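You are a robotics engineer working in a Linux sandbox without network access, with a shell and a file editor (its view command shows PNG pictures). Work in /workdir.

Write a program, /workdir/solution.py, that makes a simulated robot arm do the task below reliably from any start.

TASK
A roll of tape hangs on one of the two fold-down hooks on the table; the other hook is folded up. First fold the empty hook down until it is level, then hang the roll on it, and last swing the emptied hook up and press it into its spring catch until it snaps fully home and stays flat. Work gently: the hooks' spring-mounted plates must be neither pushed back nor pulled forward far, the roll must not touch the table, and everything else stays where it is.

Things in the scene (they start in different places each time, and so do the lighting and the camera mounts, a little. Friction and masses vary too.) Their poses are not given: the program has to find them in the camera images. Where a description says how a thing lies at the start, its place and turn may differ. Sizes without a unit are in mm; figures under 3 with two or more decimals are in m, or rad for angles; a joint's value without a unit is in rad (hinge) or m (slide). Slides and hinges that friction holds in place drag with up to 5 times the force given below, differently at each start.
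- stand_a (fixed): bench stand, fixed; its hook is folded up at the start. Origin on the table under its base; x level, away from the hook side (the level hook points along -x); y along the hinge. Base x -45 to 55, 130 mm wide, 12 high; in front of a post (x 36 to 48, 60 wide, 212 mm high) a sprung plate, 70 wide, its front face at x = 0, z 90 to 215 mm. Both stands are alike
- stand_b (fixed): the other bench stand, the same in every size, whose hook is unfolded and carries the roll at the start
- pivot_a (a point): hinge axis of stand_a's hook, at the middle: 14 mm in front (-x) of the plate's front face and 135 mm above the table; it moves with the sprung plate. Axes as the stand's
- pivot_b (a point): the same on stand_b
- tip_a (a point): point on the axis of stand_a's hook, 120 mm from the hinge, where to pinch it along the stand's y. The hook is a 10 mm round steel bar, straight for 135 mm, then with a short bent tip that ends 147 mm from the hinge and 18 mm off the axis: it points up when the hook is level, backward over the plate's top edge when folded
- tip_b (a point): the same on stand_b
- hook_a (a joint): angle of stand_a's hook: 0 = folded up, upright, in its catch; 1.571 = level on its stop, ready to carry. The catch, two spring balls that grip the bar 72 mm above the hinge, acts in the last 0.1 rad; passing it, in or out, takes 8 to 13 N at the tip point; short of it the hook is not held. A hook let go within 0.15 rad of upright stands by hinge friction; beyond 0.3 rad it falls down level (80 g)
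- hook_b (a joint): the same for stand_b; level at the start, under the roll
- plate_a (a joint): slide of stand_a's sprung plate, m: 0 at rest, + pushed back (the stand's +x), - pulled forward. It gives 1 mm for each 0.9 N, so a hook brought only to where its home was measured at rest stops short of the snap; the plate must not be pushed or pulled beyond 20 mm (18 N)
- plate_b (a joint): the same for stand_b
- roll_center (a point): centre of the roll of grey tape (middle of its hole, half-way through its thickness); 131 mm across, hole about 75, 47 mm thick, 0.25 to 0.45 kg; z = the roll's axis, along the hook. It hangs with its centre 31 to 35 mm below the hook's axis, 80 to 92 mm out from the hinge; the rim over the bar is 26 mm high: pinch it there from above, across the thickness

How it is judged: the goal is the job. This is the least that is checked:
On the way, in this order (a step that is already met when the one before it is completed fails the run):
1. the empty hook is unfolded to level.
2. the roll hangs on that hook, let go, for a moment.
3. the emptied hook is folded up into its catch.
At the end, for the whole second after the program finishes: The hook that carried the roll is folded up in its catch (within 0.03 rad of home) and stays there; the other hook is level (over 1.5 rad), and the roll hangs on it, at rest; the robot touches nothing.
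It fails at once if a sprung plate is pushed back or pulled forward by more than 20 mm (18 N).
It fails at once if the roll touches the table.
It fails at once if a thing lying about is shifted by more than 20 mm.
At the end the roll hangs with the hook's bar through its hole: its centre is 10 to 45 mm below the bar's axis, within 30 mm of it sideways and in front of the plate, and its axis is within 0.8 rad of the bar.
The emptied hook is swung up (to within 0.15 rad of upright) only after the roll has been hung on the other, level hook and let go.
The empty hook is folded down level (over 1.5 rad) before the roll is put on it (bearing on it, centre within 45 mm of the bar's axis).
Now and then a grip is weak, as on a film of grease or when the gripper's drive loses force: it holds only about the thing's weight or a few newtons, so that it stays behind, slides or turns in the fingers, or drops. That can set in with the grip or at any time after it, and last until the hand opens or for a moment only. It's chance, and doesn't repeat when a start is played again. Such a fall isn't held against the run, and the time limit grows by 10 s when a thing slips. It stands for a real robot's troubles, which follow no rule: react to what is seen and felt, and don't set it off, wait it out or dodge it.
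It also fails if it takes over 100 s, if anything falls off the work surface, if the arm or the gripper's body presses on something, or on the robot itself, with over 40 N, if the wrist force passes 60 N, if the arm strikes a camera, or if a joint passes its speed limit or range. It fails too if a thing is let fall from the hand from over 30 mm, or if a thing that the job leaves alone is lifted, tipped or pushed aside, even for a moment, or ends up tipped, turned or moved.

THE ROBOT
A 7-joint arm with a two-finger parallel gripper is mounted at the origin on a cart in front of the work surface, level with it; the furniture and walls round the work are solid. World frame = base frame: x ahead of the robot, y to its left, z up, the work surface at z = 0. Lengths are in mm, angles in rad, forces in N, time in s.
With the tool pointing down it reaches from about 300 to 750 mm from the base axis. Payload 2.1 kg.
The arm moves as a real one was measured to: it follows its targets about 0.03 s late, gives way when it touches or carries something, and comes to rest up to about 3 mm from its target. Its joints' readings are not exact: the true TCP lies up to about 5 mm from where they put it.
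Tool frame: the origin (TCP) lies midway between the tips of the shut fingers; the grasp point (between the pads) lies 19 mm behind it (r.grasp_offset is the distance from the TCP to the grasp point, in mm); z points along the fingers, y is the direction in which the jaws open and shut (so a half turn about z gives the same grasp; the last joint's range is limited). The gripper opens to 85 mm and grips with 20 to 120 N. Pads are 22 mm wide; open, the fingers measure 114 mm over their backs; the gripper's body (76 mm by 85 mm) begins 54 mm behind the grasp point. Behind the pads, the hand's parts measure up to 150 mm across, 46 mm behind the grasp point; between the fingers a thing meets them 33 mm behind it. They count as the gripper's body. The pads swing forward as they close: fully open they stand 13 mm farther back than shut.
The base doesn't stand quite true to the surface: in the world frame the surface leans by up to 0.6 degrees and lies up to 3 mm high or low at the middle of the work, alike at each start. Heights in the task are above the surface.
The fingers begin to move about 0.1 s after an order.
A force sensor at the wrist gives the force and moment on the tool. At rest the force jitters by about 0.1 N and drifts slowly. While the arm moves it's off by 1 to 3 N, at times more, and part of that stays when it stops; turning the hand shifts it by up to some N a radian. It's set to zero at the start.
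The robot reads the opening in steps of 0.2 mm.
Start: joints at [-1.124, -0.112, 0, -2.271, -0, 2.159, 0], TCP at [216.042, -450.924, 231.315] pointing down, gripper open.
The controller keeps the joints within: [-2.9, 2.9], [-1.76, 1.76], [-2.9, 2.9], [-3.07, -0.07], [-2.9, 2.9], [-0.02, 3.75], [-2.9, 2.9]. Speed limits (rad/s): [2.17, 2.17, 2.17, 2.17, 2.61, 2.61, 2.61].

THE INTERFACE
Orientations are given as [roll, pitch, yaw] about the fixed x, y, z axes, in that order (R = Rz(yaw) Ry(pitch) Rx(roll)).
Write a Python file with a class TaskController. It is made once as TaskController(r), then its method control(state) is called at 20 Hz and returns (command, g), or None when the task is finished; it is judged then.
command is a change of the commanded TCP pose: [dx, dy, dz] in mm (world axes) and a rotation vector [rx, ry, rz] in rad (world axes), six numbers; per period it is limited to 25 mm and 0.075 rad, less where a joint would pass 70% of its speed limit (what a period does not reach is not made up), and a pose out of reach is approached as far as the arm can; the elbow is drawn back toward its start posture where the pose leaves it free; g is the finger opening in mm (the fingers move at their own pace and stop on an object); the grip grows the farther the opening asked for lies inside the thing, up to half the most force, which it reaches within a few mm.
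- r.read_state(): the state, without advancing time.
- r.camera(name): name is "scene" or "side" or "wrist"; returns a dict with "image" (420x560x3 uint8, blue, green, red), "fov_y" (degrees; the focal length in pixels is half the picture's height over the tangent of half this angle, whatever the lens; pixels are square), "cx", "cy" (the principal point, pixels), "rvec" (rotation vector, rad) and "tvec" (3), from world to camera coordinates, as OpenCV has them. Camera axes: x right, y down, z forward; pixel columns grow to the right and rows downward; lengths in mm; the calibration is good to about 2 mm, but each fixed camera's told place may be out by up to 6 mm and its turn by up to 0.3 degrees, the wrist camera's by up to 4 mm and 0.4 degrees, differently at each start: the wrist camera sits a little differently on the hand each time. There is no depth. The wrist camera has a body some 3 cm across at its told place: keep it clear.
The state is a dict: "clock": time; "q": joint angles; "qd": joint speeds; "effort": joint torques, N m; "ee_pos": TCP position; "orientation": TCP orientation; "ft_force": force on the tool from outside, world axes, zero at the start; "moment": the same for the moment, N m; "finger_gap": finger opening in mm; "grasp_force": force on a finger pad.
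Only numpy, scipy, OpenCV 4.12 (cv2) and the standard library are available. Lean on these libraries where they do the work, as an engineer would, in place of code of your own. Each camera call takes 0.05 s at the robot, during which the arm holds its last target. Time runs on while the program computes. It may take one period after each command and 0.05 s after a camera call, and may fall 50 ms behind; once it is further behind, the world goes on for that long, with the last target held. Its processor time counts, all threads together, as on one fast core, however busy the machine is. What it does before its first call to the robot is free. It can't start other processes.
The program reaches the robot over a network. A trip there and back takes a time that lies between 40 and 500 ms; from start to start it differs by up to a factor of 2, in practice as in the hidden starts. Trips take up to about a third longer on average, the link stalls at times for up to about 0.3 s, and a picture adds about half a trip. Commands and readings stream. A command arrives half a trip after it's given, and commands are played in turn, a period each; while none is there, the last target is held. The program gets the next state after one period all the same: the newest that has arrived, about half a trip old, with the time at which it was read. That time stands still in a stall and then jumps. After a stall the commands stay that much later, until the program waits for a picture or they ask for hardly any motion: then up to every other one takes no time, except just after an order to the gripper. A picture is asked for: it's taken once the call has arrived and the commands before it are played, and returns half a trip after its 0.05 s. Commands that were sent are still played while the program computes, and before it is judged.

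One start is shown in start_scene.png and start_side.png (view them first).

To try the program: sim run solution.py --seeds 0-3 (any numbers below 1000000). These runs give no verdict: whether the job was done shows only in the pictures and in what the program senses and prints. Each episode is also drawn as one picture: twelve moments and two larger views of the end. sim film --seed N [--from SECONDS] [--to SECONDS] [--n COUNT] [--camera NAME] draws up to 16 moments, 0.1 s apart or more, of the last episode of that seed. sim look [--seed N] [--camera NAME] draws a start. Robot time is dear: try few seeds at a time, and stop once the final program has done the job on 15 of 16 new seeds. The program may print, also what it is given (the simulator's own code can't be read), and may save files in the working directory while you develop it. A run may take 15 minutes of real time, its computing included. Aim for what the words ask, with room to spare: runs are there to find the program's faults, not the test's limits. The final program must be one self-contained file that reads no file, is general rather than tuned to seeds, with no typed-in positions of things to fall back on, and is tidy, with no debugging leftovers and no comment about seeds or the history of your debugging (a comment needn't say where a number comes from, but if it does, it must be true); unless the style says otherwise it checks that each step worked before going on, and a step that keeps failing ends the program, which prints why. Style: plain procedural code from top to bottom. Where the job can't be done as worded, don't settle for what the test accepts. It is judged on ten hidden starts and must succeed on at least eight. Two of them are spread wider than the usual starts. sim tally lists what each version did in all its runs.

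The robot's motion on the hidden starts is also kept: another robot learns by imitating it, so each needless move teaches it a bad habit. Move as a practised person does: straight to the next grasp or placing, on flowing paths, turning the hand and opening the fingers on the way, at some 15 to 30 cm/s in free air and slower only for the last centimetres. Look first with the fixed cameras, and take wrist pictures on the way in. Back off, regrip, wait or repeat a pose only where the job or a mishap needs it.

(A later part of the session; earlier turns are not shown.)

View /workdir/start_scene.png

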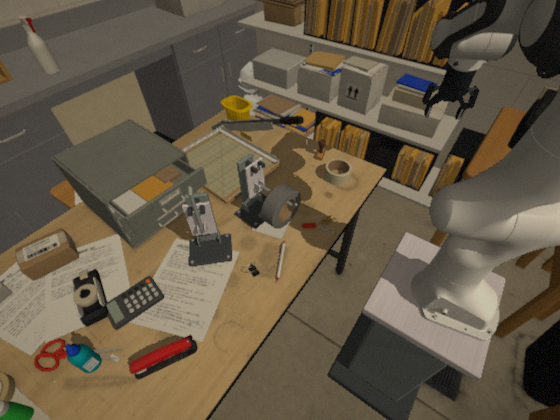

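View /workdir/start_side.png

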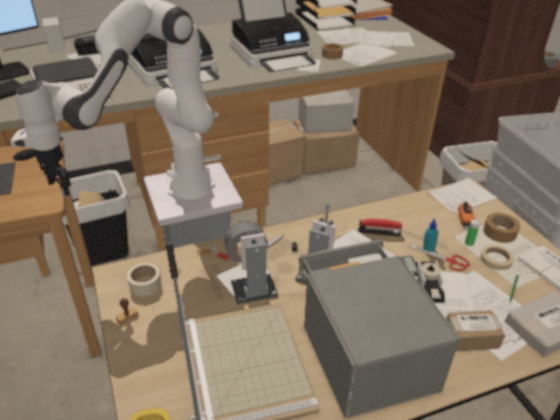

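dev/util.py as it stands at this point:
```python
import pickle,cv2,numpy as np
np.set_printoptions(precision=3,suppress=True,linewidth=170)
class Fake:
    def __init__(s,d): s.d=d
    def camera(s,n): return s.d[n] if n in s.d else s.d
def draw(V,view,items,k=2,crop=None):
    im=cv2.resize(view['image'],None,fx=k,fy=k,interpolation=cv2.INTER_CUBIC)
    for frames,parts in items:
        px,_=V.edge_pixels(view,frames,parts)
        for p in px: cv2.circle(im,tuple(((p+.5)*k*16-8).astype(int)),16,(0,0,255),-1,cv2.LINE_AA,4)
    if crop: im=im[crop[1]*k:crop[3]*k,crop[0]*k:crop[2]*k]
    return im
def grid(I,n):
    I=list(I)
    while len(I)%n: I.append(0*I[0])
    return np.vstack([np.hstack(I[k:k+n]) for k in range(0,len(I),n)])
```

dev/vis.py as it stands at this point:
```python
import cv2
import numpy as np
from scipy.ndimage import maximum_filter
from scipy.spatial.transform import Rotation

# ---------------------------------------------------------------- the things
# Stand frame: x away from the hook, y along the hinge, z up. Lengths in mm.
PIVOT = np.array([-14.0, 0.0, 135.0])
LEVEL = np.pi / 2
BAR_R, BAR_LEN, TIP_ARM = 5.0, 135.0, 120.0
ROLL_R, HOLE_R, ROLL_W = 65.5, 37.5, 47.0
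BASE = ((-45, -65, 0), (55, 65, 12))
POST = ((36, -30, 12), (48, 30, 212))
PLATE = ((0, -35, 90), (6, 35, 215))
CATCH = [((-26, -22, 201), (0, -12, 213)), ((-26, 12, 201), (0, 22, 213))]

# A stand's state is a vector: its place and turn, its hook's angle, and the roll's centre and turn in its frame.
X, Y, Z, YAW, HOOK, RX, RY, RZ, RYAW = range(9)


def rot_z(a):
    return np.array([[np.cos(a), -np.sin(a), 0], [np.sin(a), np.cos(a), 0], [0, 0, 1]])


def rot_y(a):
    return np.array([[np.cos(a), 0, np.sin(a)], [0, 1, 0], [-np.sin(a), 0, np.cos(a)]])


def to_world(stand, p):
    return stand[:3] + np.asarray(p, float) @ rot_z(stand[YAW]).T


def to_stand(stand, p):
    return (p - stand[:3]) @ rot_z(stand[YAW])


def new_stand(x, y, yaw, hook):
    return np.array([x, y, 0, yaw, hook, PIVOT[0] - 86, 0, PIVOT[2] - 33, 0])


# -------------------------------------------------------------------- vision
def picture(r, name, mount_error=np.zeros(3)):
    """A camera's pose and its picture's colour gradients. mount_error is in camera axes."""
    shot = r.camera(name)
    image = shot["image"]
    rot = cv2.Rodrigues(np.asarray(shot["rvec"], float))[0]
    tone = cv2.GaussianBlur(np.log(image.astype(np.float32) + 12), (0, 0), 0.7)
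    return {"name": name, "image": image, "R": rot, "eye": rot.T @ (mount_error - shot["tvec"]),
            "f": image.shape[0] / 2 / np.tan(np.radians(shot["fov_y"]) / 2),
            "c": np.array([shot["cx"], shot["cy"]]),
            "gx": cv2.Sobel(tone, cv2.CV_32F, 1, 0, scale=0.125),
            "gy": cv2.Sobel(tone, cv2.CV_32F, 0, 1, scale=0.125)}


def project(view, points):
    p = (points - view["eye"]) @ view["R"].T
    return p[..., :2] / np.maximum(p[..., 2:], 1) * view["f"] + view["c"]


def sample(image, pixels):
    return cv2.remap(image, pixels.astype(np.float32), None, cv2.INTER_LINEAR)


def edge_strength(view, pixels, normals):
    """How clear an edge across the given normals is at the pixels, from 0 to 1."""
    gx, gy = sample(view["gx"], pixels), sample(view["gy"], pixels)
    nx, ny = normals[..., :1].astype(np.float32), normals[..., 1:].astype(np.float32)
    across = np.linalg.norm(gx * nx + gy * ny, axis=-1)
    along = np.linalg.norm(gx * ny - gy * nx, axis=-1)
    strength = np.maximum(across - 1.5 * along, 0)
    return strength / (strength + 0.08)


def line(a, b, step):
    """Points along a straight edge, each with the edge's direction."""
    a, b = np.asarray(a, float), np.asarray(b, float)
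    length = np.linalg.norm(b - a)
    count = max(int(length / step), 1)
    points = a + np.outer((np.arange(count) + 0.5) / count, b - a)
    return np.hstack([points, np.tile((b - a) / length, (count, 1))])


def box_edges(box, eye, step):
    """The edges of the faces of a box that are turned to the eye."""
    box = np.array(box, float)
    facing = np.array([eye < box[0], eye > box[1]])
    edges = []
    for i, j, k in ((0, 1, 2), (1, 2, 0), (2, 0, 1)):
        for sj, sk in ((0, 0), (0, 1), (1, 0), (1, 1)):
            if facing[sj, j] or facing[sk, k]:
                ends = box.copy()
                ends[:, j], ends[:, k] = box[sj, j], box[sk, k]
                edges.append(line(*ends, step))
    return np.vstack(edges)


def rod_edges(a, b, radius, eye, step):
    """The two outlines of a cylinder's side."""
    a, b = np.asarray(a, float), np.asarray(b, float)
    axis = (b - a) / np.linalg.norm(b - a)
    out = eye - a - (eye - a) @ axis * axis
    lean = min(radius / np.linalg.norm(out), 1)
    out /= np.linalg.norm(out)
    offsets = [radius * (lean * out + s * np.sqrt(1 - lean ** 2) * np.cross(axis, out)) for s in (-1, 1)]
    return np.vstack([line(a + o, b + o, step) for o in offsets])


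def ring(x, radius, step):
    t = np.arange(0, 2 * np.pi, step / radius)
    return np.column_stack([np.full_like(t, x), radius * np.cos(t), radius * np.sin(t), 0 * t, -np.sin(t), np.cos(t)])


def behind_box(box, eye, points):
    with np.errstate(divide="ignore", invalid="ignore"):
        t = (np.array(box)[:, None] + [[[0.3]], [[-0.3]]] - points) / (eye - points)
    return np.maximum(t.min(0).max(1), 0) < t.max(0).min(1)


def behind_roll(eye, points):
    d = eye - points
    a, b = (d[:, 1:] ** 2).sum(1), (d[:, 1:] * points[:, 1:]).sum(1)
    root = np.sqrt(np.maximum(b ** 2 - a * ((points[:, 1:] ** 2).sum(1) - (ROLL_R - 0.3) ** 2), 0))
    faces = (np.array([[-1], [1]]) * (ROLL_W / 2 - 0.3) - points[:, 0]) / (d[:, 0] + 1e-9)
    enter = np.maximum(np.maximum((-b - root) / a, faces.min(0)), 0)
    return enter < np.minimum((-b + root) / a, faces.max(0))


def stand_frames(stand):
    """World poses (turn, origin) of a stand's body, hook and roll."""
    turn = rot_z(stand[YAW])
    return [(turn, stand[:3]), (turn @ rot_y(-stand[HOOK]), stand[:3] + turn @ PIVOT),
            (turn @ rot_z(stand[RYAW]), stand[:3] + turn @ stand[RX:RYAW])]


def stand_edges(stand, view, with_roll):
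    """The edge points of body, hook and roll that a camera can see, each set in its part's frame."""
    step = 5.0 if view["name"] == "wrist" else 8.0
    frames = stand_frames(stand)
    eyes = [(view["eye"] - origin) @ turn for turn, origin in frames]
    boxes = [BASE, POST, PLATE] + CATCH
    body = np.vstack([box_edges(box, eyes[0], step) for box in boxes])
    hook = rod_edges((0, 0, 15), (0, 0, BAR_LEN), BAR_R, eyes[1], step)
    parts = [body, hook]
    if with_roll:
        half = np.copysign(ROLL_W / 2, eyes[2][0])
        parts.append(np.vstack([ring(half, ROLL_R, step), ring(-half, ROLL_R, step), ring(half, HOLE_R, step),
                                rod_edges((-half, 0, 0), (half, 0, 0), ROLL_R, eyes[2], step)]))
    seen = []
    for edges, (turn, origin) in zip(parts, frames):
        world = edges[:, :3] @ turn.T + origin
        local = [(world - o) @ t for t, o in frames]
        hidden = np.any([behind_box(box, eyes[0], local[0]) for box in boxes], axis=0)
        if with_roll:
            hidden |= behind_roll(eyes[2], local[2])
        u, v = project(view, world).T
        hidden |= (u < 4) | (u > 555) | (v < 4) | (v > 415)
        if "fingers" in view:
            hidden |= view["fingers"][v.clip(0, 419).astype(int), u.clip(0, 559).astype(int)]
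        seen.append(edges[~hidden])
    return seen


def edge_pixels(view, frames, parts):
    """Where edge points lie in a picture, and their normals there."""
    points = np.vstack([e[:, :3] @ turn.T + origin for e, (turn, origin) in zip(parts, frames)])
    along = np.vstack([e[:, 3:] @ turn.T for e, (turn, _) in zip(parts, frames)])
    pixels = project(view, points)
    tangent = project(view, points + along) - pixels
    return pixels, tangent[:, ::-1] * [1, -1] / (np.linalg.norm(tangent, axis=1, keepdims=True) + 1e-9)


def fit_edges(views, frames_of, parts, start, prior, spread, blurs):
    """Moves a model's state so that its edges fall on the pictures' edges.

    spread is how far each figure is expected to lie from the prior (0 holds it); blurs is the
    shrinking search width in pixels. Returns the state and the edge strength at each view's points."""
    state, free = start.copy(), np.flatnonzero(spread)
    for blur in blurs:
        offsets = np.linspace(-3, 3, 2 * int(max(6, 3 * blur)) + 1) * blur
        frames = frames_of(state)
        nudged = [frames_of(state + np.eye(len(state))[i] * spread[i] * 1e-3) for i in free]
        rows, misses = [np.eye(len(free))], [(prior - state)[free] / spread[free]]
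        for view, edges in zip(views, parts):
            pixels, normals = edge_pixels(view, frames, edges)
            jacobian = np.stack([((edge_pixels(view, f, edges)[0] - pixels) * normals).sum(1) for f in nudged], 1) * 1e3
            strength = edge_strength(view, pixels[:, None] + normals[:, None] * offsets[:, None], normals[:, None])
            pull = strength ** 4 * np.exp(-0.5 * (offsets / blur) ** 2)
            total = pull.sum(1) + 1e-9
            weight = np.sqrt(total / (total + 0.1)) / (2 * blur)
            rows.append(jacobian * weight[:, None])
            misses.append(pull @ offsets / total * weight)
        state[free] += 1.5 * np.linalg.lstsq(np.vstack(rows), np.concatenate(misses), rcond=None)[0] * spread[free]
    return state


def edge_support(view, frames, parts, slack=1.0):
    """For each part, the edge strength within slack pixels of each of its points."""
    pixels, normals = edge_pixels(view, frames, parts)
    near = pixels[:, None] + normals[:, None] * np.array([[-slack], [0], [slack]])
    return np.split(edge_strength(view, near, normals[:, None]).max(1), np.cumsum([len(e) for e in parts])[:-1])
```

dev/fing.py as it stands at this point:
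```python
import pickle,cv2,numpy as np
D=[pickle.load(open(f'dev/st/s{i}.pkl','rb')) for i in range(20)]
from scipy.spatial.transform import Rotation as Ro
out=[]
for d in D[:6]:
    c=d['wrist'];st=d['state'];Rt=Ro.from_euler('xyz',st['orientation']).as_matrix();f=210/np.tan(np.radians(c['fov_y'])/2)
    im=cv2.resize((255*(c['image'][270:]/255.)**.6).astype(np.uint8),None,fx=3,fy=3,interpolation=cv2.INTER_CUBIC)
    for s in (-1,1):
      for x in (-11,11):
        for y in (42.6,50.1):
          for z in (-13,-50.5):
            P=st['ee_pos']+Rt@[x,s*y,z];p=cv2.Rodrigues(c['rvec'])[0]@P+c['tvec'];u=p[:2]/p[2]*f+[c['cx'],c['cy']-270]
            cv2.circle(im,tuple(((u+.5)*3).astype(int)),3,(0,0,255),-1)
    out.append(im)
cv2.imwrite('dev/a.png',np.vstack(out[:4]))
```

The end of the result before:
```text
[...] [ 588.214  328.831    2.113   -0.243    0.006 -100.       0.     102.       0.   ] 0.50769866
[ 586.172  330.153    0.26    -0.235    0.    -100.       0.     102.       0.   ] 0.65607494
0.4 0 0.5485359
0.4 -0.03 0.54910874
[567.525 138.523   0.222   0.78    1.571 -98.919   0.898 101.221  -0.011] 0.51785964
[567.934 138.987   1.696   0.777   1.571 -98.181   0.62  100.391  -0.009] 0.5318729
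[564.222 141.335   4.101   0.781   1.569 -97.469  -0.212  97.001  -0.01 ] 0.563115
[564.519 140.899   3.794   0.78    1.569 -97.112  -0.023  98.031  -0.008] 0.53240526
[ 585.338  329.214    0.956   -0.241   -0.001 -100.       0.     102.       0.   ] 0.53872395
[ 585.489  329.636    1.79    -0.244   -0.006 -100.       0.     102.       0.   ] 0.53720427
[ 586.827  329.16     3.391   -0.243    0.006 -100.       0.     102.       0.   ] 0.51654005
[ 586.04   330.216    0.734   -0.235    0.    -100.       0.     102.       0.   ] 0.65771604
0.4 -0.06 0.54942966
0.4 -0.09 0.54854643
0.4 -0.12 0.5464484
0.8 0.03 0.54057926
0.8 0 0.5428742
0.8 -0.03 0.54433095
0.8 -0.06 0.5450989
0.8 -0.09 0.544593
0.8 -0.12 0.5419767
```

```bash
cd /workdir; python3 - <<'E'
s=open('dev/vis.py').read()
s=s.replace('''BASE = ((-45, -65, 0), (55, 65, 12))
POST = ((36, -30, 12), (48, 30, 212))
PLATE = ((0, -35, 90), (6, 35, 215))
CATCH = [((-26, -22, 201), (0, -12, 213)), ((-26, 12, 201), (0, 22, 213))]
''','''BASE = ((-45, -65, 0), (55, 65, 12))
POST = ((36, -30, 12), (48, 30, 212))
PLATE = ((0, -35, 90), (6, 35, 215))
CATCH = [((-24, -22, 201), (0, -12, 213)), ((-24, 12, 201), (0, 22, 213))]
ROUNDING = 0.3              # the boxes' rounded edges show this far inside their sizes
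''')
s=s.replace('''    box = np.array(box, float)
    facing''','''    box = np.array(box) + [[ROUNDING], [-ROUNDING]]
    facing''')
s=s.replace("[[[0.3]], [[-0.3]]]","[[[2 * ROUNDING]], [[-2 * ROUNDING]]]")
s+='''

def stand_candidates(views, count=8):
    """The places and turns, anywhere in reach, where the pictures show most of a stand's edges."""
    cell, rim = 4.0, 22
    xs, ys = np.arange(300 - rim * cell, 760 + rim * cell, cell), np.arange(-480 - rim * cell, 560 + rim * cell, cell)
    grid = np.stack(np.meshgrid(xs, ys, [0.0], indexing="ij"), -1)[:, :, 0].astype(np.float32)
    yaws = np.arange(-1.4, 1.41, 0.1)
    score = np.zeros((len(yaws), len(xs) - 2 * rim, len(ys) - 2 * rim), np.float32)

    def add(total, edge_map, points):
        for i, j in np.rint(points[:, :2] / cell).astype(int) + rim:
            total += edge_map[i:i + total.shape[0], j:j + total.shape[1]]

    for view in views:
        def strength_at(z, direction):
            pixels = project(view, grid + [0, 0, z])
            tangent = project(view, grid + [0, 0, z] + direction) - pixels
            normals = tangent[..., ::-1] * [1, -1] / np.linalg.norm(tangent, axis=-1, keepdims=True)
            return cv2.dilate(edge_strength(view, pixels, normals), np.ones((2, 2)))

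        headings = np.arange(12) * np.pi / 12
        level = {z: [strength_at(z, rot_z(h)[:, 0]) for h in headings] for z in (10, 213)}
        upright = {z: strength_at(z, [0, 0, 1]) for z in (60, 110, 150, 190)}
        for total, yaw in zip(score, yaws):
            turn = rot_z(yaw)
            for z, ((x0, y0, _), (x1, y1, _)) in ((10, BASE), (213, POST), (213, PLATE)):
                for a, b, heading in (((x0, y0), (x0, y1), yaw + LEVEL), ((x1, y0), (x1, y1), yaw + LEVEL),
                                      ((x0, y0), (x1, y0), yaw), ((x0, y1), (x1, y1), yaw)):
                    if np.hypot(*np.subtract(a, b)) > 20:
                        add(total, level[z][round(heading * 12 / np.pi) % 12], line((*a, 0), (*b, 0), 16)[:, :3] @ turn.T)
            for z, edge_map in upright.items():
                corners = [(x, y, 0) for lo, hi in (POST, PLATE) if z > lo[2] for x in (lo[0], hi[0]) for y in (lo[1], hi[1])]
                add(total, edge_map, np.array(corners) @ turn.T)
    peaks = np.argwhere(score == maximum_filter(score, (7, 9, 9)))
    peaks = peaks[np.argsort(-score[tuple(peaks.T)])[:count]]
    return [(xs[i + rim], ys[j + rim], yaws[k], score[k,i,j]) for k, i, j in peaks]
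'''
open('dev/vis.py','w').write(s)
E
cat > dev/t4.py <<'E'
import sys,time;sys.path.insert(0,'dev')
import vis as V
from util import *
cv2.setNumThreads(1)
for i in range(20):
    d=Fake(pickle.load(open(f'dev/st/s{i}.pkl','rb')));t=time.time()
    vs=[V.picture(d,n) for n in('scene','side')]
    c=V.stand_candidates(vs);print(i,round(time.time()-t,2),' | '.join('%d %d %.1f %.0f'%x for x in c))
E
OMP_NUM_THREADS=1 python3 dev/t4.py
```

```text
0 0.58 564 140 0.8 81 | 588 328 -0.3 72 | 656 496 -0.2 48 | 400 -272 -1.4 47 | 356 -316 0.0 46 | 356 -440 -1.4 46 | 556 168 -0.5 46 | 552 144 -0.6 46
1 0.55 532 -60 0.7 85 | 520 292 0.1 70 | 508 -20 0.7 58 | 492 288 0.3 52 | 360 -312 0.0 51 | 532 -40 -0.7 51 | 380 -440 -1.4 51 | 356 -364 -0.1 50
2 0.56 476 208 -0.1 72 | 596 12 -0.6 65 | 412 -316 1.4 53 | 364 -312 0.1 51 | 400 -240 -0.1 51 | 364 -236 -0.1 51 | 380 -368 0.0 50 | 488 -416 -1.4 49
3 0.53 552 -28 -0.1 86 | 544 164 -0.2 79 | 376 -436 -1.4 51 | 544 88 1.3 51 | 540 92 0.1 51 | 560 -40 1.2 50 | 380 -472 -1.4 49 | 360 -368 0.0 49
4 0.54 596 -64 -0.2 76 | 624 324 0.1 64 | 376 -436 -1.3 49 | 324 -400 -1.4 46 | 612 548 1.2 45 | 384 -312 1.3 45 | 632 528 -0.2 45 | 356 -324 0.1 44
5 0.53 552 -128 -0.4 86 | 556 404 -0.5 82 | 520 420 -0.4 62 | 368 -372 0.0 54 | 564 -148 1.4 53 | 372 -444 -1.4 53 | 364 -316 0.1 51 | 444 -392 -1.4 50
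6 0.54 596 -64 0.1 79 | 496 364 0.4 75 | 628 -64 0.1 54 | 548 344 1.1 52 | 504 368 1.1 52 | 484 380 1.2 50 | 448 -384 -1.4 49 | 504 -376 -1.4 49
7 0.55 468 -120 -0.4 75 | 532 248 0.3 70 | 468 -136 1.3 51 | 360 -316 0.0 51 | 364 -448 -1.3 50 | 372 -376 -0.1 50 | 556 244 1.0 49 | 436 -436 -1.4 47
8 0.55 548 -168 -0.4 75 | 488 304 0.2 72 | 568 -164 -1.3 49 | 488 -384 -1.4 47 | 532 284 1.1 47 | 368 -444 -1.4 46 | 564 -168 1.0 46 | 552 272 1.1 46
9 0.55 596 68 0.0 85 | 544 364 0.9 77 | 508 384 1.1 56 | 528 368 -0.6 52 | 368 -444 -1.4 51 | 540 380 -0.1 50 | 364 -320 -0.1 49 | 596 88 -1.2 48
10 0.54 568 352 -0.4 71 | 580 -64 0.2 69 | 356 -436 -1.4 45 | 644 -160 -1.2 45 | 360 -324 0.0 44 | 576 336 1.0 43 | 352 -388 -1.4 43 | 584 -40 -1.4 42
11 0.55 584 104 -0.3 74 | 576 288 -0.5 68 | 364 -340 -0.1 47 | 356 -312 0.0 46 | 360 -244 -0.1 46 | 360 -376 0.0 45 | 392 -328 1.3 44 | 584 100 1.0 44
12 0.55 512 -164 -0.2 86 | 520 260 -0.2 81 | 356 -324 0.1 55 | 372 -444 -1.4 54 | 468 -156 -0.2 53 | 520 -240 0.2 53 | 524 -152 -1.1 52 | 492 -392 -1.3 52
13 0.54 572 12 -0.5 90 | 544 352 -0.1 75 | 352 -376 0.0 52 | 580 -8 1.1 52 | 360 -316 -0.1 52 | 408 -276 -1.4 52 | 368 -444 -1.3 51 | 404 -288 1.4 50
14 0.54 552 -12 0.4 70 | 528 372 0.4 58 | 364 -400 -1.4 49 | 376 -448 -1.4 48 | 432 -392 -1.4 48 | 676 476 -0.3 47 | 684 496 -0.4 46 | 384 -364 0.0 46
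15 0.51 600 32 -0.1 81 | 628 260 -0.2 73 | 356 -316 -0.1 55 | 360 -444 -1.4 55 | 604 40 -1.0 52 | 372 -368 -0.1 52 | 396 -308 1.2 51 | 348 -404 -1.4 50
16 0.53 576 -32 -0.1 73 | 540 400 0.2 72 | 396 -328 1.4 56 | 580 408 0.3 54 | 372 -320 0.1 54 | 380 -376 0.0 53 | 452 -328 1.4 52 | 408 -284 -1.4 51
17 0.54 520 196 -0.5 76 | 588 -4 0.0 71 | 360 -328 0.1 52 | 600 24 -1.4 51 | 364 -380 -0.1 50 | 396 -332 1.4 50 | 608 8 -0.8 49 | 372 -448 -1.4 48
18 0.57 616 -40 -0.3 85 | 612 336 -0.2 61 | 620 -56 1.4 50 | 368 -432 -1.3 49 | 436 -388 -1.4 48 | 412 -284 -1.3 48 | 352 -368 0.0 47 | 424 -320 -1.4 47
19 0.55 548 8 -0.2 78 | 584 348 0.3 63 | 484 -384 -1.4 54 | 432 -388 -1.4 52 | 556 -8 1.3 51 | 364 -308 0.1 51 | 360 -436 -1.4 50 | 348 -396 -1.4 48
```

```bash
cd /workdir; python3 - <<'E'
s=open('dev/vis.py').read()
s=s[:s.index("    peaks = np.argwhere(score ==")]
s=s.replace("count=8","count=4")
s+='''    best = score.max(0)
    peaks = np.argwhere(best == maximum_filter(best, 31))
    peaks = peaks[np.argsort(-best[tuple(peaks.T)])[:count]]
    return [(xs[i + rim], ys[j + rim], yaws[score[:, i, j].argmax()]) for i, j in peaks]


def fit_stand(views, stand, spread, with_roll, blurs):
    """Refines a stand's state. Returns it with the mean edge strength on its body, hook and roll."""
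    parts = [stand_edges(stand, view, with_roll) for view in views]
    stand = fit_edges(views, stand_frames, parts, stand, stand, np.array(spread, float), blurs)
    support = [edge_support(view, stand_frames(stand), edges) for view, edges in zip(views, parts)]
    return stand, [np.concatenate(part).sum() / (len(np.concatenate(part)) + 1) for part in zip(*support)]


def pad_edges():
    """Edges of the open finger pads that face the wrist camera, in the tool frame."""
    edges = []
    for s in (-1, 1):
        inner, seam, back, tip, heel = 42.6 * s, 44.6 * s, 50.1 * s, -13, -50.5
        edges += [line((-11, inner, tip), (-11, back, tip), 1), line((-11, inner, tip), (11, inner, tip), 2),
                  line((-11, seam, tip), (-11, seam, heel), 4), line((-11, back, tip), (-11, back, heel), 4),
                  line((11, inner, tip), (11, inner, tip - 15), 3)]
    return np.vstack(edges)


def find_mount_error(view, tcp, tool):
    """How far the wrist camera really sits from its told place, from where it sees the open pads."""
    def frames_of(error):
        return [(tool, tcp - error @ view["R"])]

    parts = [pad_edges()]
    pixels, normals = edge_pixels(view, frames_of(np.zeros(3)), parts)
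    shifts = np.mgrid[-30:31:1.5, -30:31:1.5].reshape(2, -1).T
    shift = shifts[edge_strength(view, pixels + shifts[:, None], normals[None]).sum(1).argmax()]
    depth = ((tool @ parts[0][:, :3].mean(0) + tcp - view["eye"]) @ view["R"][2])
    guess = np.append(-shift * depth / view["f"], 0)
    error = fit_edges([view], frames_of, [parts], guess, guess, np.full(3, 5.0), (2.5, 2, 2, 1.5, 1.5, 1, 1, 1))
    return error, edge_support(view, frames_of(error), parts)[0].mean()
'''
open('dev/vis.py','w').write(s)
E
cat > dev/t4.py <<'E'
import sys,time;sys.path.insert(0,'dev')
import vis as V
from util import *
from scipy.spatial.transform import Rotation as Ro
cv2.setNumThreads(1);I=[];J=[];S=[];EE=[]
for i in range(20):
    d=Fake(pickle.load(open(f'dev/st/s{i}.pkl','rb')));t=time.time()
    vs=[V.picture(d,n) for n in('scene','side')]
    c=V.stand_candidates(vs);print(i)
    F=[];G=[]
    for x in c:
        a,qa=V.fit_stand(vs,V.new_stand(*x,0),[8,8,4,.1,0,0,0,0,0],False,(2,1.5,1,1))
        a2=a.copy();a2[4]=V.LEVEL
        b,qb=V.fit_stand(vs,a2,[4,4,2,.05,0,5,0,0,0],True,(1.5,1,1))
        print('  ',a[:4],np.array(qa),b[[0,1,2,3,5]],np.array(qb));F.append((a,qa));G.append((b,qb))
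    k=int(G[1][1][2]>G[0][1][2]);a=F[1-k][0];b=G[k][0];S.append((a,b))
    I.append(draw(V,vs[0],[(V.stand_frames(s),V.stand_edges(s,vs[0],r)) for s,r in((a,0),(b,1))],crop=(150,120,350,340)))
    w=V.picture(d,'wrist');st=d.d['state'];tool=Ro.from_euler('xyz',st['orientation']).as_matrix()
    e,q=V.find_mount_error(w,st['ee_pos'],tool);print('  mount',e,q,time.time()-t);EE.append(e)
    J.append(draw(V,V.picture(d,'wrist',e),[([(tool,st['ee_pos'])],[V.pad_edges()])],k=3,crop=(0,280,560,420)))
cv2.imwrite('dev/a.png',grid(I,5));cv2.imwrite('dev/b.png',grid(J[:4],1));pickle.dump(S,open('dev/stands.pkl','wb'));print(np.mean(EE,0),np.std(EE,0))
E
OMP_NUM_THREADS=1 python3 dev/t4.py
```

View /workdir/dev/a.png

View /workdir/dev/b.png

```text
0
   [562.999 138.13   -2.365   0.787] [0.49  0.169] [562.14  138.251  -1.871   0.764 -97.908] [0.489 0.414 0.537]
   [584.872 326.432  -0.672  -0.263] [0.432 0.379] [ 585.543  326.103   -0.839   -0.268 -100.414] [0.389 0.031 0.146]
   [659.992 493.523  -1.304  -0.148] [0.25  0.027] [658.677 493.555  -4.32   -0.132 -98.037] [0.182 0.028 0.214]
   [ 397.401 -274.444    1.308   -1.546] [0.343 0.246] [ 397.512 -272.627    2.869   -1.612 -100.775] [0.371 0.086 0.249]
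  mount [-2.632 -4.631  2.927] 0.7857517 0.6428072452545166
1
   [529.556 -61.539  -3.168   0.673] [0.573 0.519] [ 529.544  -61.509   -3.91     0.667 -101.73 ] [0.574 0.063 0.12 ]
   [522.85  288.247  -5.337   0.066] [0.477 0.137] [ 523.171  287.373   -4.557    0.096 -105.006] [0.504 0.546 0.509]
   [ 365.953 -307.453    5.499   -0.058] [0.36  0.038] [ 366.97  -308.566    7.409   -0.028 -102.416] [0.371 0.359 0.265]
   [ 372.533 -438.058    4.917   -1.475] [0.411 0.17 ] [ 372.933 -442.228    5.473   -1.404 -104.613] [0.388 0.204 0.223]
  mount [ 1.466 -3.884  2.819] 0.7626441 0.6151597499847412
2
   [479.889 201.296  -9.597  -0.059] [0.532 0.38 ] [482.106 200.46  -11.721  -0.064 -96.941] [0.519 0.32  0.179]
   [591.7    11.7    -4.59   -0.586] [0.443 0.111] [ 588.672   12.753   -7.974   -0.565 -101.167] [0.509 0.682 0.451]
   [ 413.523 -319.468    2.908    1.485] [0.328 0.139] [ 414.988 -320.364    3.948    1.566 -101.398] [0.323 0.072 0.386]
   [ 399.554 -238.12     7.134   -0.13 ] [0.304 0.211] [ 398.986 -238.047    7.587   -0.144 -104.095] [0.311 0.308 0.215]
  mount [-1.753 -5.019  1.464] 0.7969512 0.5900213718414307
3
   [546.217 -29.112  -5.086  -0.151] [0.611 0.41 ] [ 546.254  -28.473   -5.858   -0.17  -101.357] [0.594 0.029 0.096]
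   [541.348 163.609  -4.053  -0.243] [0.536 0.077] [ 540.111  164.407   -4.553   -0.252 -105.669] [0.554 0.667 0.568]
   [ 366.974 -437.27     5.967   -1.444] [0.405 0.122] [ 366.023 -439.306    6.07    -1.403 -100.081] [0.371 0.15  0.263]
   [ 361.613 -371.6      0.584    0.051] [0.291 0.023] [ 361.804 -371.996   -0.383    0.079 -107.653] [0.312 0.166 0.379]
  mount [-1.355 -2.502  4.503] 0.7841646 0.5749111175537109
4
   [597.728 -67.459  -3.187  -0.244] [0.529 0.14 ] [ 597.881  -67.923   -3.063   -0.232 -102.725] [0.557 0.57  0.604]
   [620.544 322.539  -0.78    0.065] [0.42 0.29] [ 620.462  322.616   -1.185    0.052 -100.971] [0.39  0.234 0.155]
   [ 369.335 -438.034    5.206   -1.37 ] [0.388 0.147] [ 369.172 -437.916    7.114   -1.353  -96.637] [0.353 0.115 0.209]
   [610.913 545.24    1.955   1.158] [0.243 0.159] [609.848 543.722   0.929   1.155 -99.693] [0.253 0.375 0.122]
  mount [-1.332 -0.459 -0.306] 0.73707145 0.5879611968994141
5
   [ 553.491 -133.29    -2.183   -0.414] [0.613 0.33 ] [ 554.379 -134.264   -2.19    -0.399  -95.447] [0.605 0.009 0.127]
   [555.203 402.786   0.895  -0.524] [0.473 0.1  ] [553.696 403.193   0.792  -0.51  -97.492] [0.502 0.787 0.646]
   [ 365.181 -373.394   -2.854   -0.   ] [0.319 0.01 ] [ 364.698 -375.137   -4.283    0.044 -105.845] [0.316 0.376 0.328]
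   [ 371.053 -442.082    8.573   -1.472] [0.444 0.157] [ 370.755 -445.86     9.739   -1.405 -102.651] [0.433 0.153 0.267]
  mount [-2.129  0.948  1.887] 0.78284127 0.5784785747528076
6
   [592.409 -66.55   -2.187   0.101] [0.539 0.183] [ 592.166  -66.332   -2.096    0.098 -103.86 ] [0.555 0.521 0.499]
   [493.349 362.202  -1.821   0.364] [0.525 0.425] [ 493.366  362.492   -1.93     0.358 -105.261] [0.513 0.163 0.064]
   [ 452.26  -386.376   -4.786   -1.489] [0.394 0.089] [ 452.275 -387.808   -7.081   -1.501 -102.381] [0.378 0.455 0.165]
   [ 365.67  -364.099   -0.359   -0.071] [0.264 0.016] [ 364.577 -362.324   -1.398   -0.107 -102.596] [0.266 0.222 0.315]
  mount [-5.373 -4.549 -2.603] 0.6173783 0.6073386669158936
7
   [ 465.613 -122.819   -7.935   -0.406] [0.587 0.301] [ 466.042 -123.035   -9.246   -0.413  -98.088] [0.569 0.057 0.132]
   [526.024 249.69   -6.008   0.204] [0.508 0.183] [ 525.973  249.707   -5.434    0.223 -102.034] [0.534 0.637 0.482]
   [ 357.606 -320.368   -1.287    0.006] [0.332 0.069] [ 357.761 -322.056   -0.695    0.037  -96.39 ] [0.325 0.352 0.246]
   [ 357.747 -444.52     3.687   -1.461] [0.422 0.199] [ 353.507 -448.955    4.099   -1.41  -104.725] [0.402 0.073 0.247]
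  mount [-0.148 -2.638  3.867] 0.79209864 0.620596170425415
8
   [ 548.013 -170.14    -1.253   -0.411] [0.512 0.096] [ 547.824 -170.016   -1.025   -0.411 -104.07 ] [0.547 0.509 0.466]
   [486.67  304.633   0.375   0.151] [0.499 0.388] [486.174 305.416   0.577   0.124 -98.501] [0.479 0.248 0.05 ]
   [ 484.377 -387.753   -6.645   -1.447] [0.34  0.058] [ 481.692 -388.687   -7.575   -1.449  -96.075] [0.349 0.384 0.149]
   [ 361.807 -443.868    3.666   -1.46 ] [0.372 0.153] [ 361.356 -447.61     5.265   -1.389 -100.846] [0.371 0.101 0.206]
  mount [ 0.262 -3.379  3.38 ] 0.78406644 0.6268537044525146
9
   [595.38   63.828  -4.609   0.026] [0.583 0.396] [ 595.219   64.191   -5.618    0.014 -102.298] [0.563 0.188 0.087]
   [543.893 359.525  -0.207   0.845] [0.487 0.199] [ 543.172  359.231    0.176    0.83  -102.351] [0.49  0.41  0.529]
   [ 362.899 -441.789    2.802   -1.5  ] [0.415 0.217] [ 360.876 -443.597    3.557   -1.435 -100.316] [0.334 0.108 0.247]
   [ 361.074 -318.097   -0.342   -0.066] [0.357 0.022] [ 361.21  -319.044    0.212   -0.033  -97.253] [0.347 0.485 0.284]
  mount [-2.847 -2.529  3.546] 0.76128703 0.6070165634155273
10
   [562.178 352.274   3.093  -0.437] [0.446 0.375] [562.299 352.863   3.322  -0.459 -98.855] [0.411 0.04  0.125]
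   [575.188 -66.674  -0.337   0.136] [0.474 0.166] [575.214 -66.847   0.276   0.145 -99.281] [0.494 0.537 0.461]
   [ 355.602 -434.348    8.341   -1.47 ] [0.368 0.219] [ 355.971 -438.256    8.618   -1.391 -105.011] [0.363 0.097 0.222]
   [ 648.375 -160.443    2.43    -1.282] [0.267 0.083] [ 649.32  -160.406    1.797   -1.318 -100.297] [0.271 0.181 0.114]
  mount [ 1.245 -3.945  0.213] 0.7810667 0.6268641948699951
11
   [579.654 103.326  -3.197  -0.304] [0.493 0.135] [ 578.681  103.602   -4.316   -0.29  -100.347] [0.523 0.492 0.531]
   [575.357 284.677  -0.334  -0.487] [0.423 0.382] [ 575.146  283.927   -0.208   -0.456 -101.018] [0.379 0.004 0.19 ]
   [ 360.537 -345.443   -3.815   -0.119] [0.304 0.044] [ 361.465 -348.414   -3.435   -0.066  -95.196] [0.293 0.164 0.367]
   [ 361.298 -245.657    2.837   -0.135] [0.294 0.358] [ 360.362 -246.843    3.803   -0.088 -100.97 ] [0.299 0.482 0.195]
  mount [-2.321 -4.849  0.517] 0.7785178 0.6110813617706299
12
   [ 509.829 -167.595   -4.21    -0.192] [0.593 0.376] [ 510.104 -167.366   -4.651   -0.208 -101.33 ] [0.582 0.331 0.172]
   [519.145 260.563  -3.339  -0.219] [0.55  0.158] [519.003 260.181  -2.421  -0.204 -99.544] [0.558 0.729 0.581]
   [ 355.785 -325.029    2.514    0.133] [0.315 0.031] [ 355.153 -326.994    2.609    0.153 -104.263] [0.321 0.267 0.424]
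   [ 368.409 -444.028    6.662   -1.467] [0.428 0.152] [ 369.105 -448.665    9.331   -1.405 -105.241] [0.44  0.241 0.267]
  mount [-3.931 -3.12  -3.147] 0.64934796 0.6087455749511719
13
   [573.435   8.469   0.565  -0.508] [0.583 0.376] [574.044   8.149   0.893  -0.503 -99.475] [0.577 0.279 0.106]
   [542.15  350.326   5.071  -0.148] [0.494 0.155] [540.879 349.801   6.425  -0.113 -96.424] [0.509 0.652 0.568]
   [ 352.855 -377.27    -1.38    -0.003] [0.282 0.013] [ 353.226 -379.084   -2.207    0.044 -104.26 ] [0.29  0.306 0.315]
   [ 363.133 -441.912    8.154   -1.446] [0.436 0.165] [ 359.879 -440.987   12.124   -1.419 -103.518] [0.411 0.14  0.266]
  mount [-3.225 -2.858  4.15 ] 0.75596446 0.6374862194061279
14
   [550.146 -13.818  -7.204   0.424] [0.485 0.401] [ 550.106  -13.897   -7.689    0.43  -105.292] [0.486 0.048 0.083]
   [524.777 371.74   -0.331   0.409] [0.397 0.189] [ 525.767  370.97    -1.266    0.453 -101.446] [0.404 0.556 0.448]
   [ 360.846 -402.757    4.701   -1.451] [0.416 0.067] [ 358.295 -403.22     6.862   -1.428  -94.205] [0.465 0.065 0.271]
   [678.196 471.275  -1.084  -0.333] [0.262 0.047] [674.949 471.464  -3.192  -0.344 -97.918] [0.22  0.099 0.254]
  mount [-2.234 -4.091  2.514] 0.74791604 0.6174101829528809
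15
   [598.063  26.763  -4.251  -0.047] [0.557 0.158] [597.548  27.031  -3.69   -0.051 -97.455] [0.572 0.474 0.577]
   [620.479 260.509  -1.66   -0.216] [0.486 0.267] [ 620.772  260.681   -2.908   -0.221 -101.747] [0.455 0.175 0.161]
   [ 352.833 -314.203    0.548   -0.033] [0.393 0.118] [ 352.594 -316.204    1.298   -0.007  -94.34 ] [0.362 0.302 0.327]
   [ 352.568 -440.415    4.642   -1.49 ] [0.435 0.185] [ 351.346 -444.713    4.749   -1.409 -103.188] [0.38  0.209 0.297]
  mount [-0.49  -3.706 -3.838] 0.5514724 0.6371638774871826
16
   [573.626 -35.693 -10.76   -0.116] [0.592 0.401] [574.25  -35.57  -11.719  -0.125 -98.419] [0.577 0.001 0.093]
   [536.96  398.749  -1.979   0.191] [0.48  0.178] [538.561 397.339  -1.9     0.254 -96.916] [0.494 0.661 0.497]
   [ 390.234 -329.198   -2.694    1.479] [0.335 0.072] [ 390.426 -329.998   -3.995    1.563 -102.359] [0.342 0.078 0.408]
   [ 488.343 -426.484    2.324   -1.467] [0.378 0.33 ] [ 487.959 -427.18     3.575   -1.495  -97.945] [0.309 0.591 0.213]
  mount [-0.49  -4.817  4.098] 0.7519198 0.6211361885070801
17
   [516.912 198.21   -3.076  -0.554] [0.486 0.308] [ 517.239  197.993   -3.164   -0.593 -101.181] [0.448 0.033 0.167]
   [589.351  -6.782  -2.074   0.015] [0.473 0.157] [ 589.723   -8.873   -2.534    0.086 -103.871] [0.485 0.51  0.454]
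   [ 361.734 -324.948    3.533    0.048] [0.303 0.034] [ 362.781 -325.993    3.615    0.048 -107.52 ] [0.311 0.334 0.335]
   [ 373.415 -246.324    0.085   -0.048] [0.29  0.276] [ 372.419 -247.879   -0.946   -0.005  -98.137] [0.277 0.492 0.215]
  mount [-3.392 -2.257 -2.432] 0.6469819 0.625145435333252
18
   [613.76  -41.114  -1.963  -0.286] [0.582 0.411] [613.906 -40.663  -2.028  -0.295 -98.291] [0.568 0.121 0.082]
   [612.001 329.662   0.76   -0.232] [0.385 0.129] [ 611.08   330.202    1.852   -0.238 -104.041] [0.388 0.737 0.589]
   [ 362.093 -433.831    3.039   -1.391] [0.382 0.13 ] [ 361.476 -433.971    2.807   -1.393  -96.981] [0.396 0.079 0.207]
   [ 436.505 -389.768   -6.422   -1.459] [0.395 0.123] [ 436.126 -390.1     -9.887   -1.455 -103.696] [0.399 0.432 0.161]
  mount [-1.8   -5.256  4.53 ] 0.8003671 0.5939247608184814
19
   [548.027   4.638  -8.837  -0.225] [0.596 0.426] [ 548.766    4.475  -10.641   -0.228 -100.233] [0.58  0.191 0.108]
   [585.035 344.2    -2.021   0.319] [0.426 0.139] [587.631 342.725  -4.096   0.372 -97.526] [0.44  0.703 0.548]
   [ 484.12  -385.812   -4.22    -1.465] [0.366 0.085] [ 481.361 -386.871   -4.746   -1.48   -97.991] [0.333 0.475 0.158]
   [ 362.602 -309.305   -0.982    0.016] [0.324 0.064] [ 362.28  -309.128   -1.976    0.006  -95.277] [0.343 0.113 0.241]
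  mount [ 0.907 -3.234  2.349] 0.77270645 0.5815837383270264
[-1.579 -3.339  1.522] [1.751 1.507 2.639]
```

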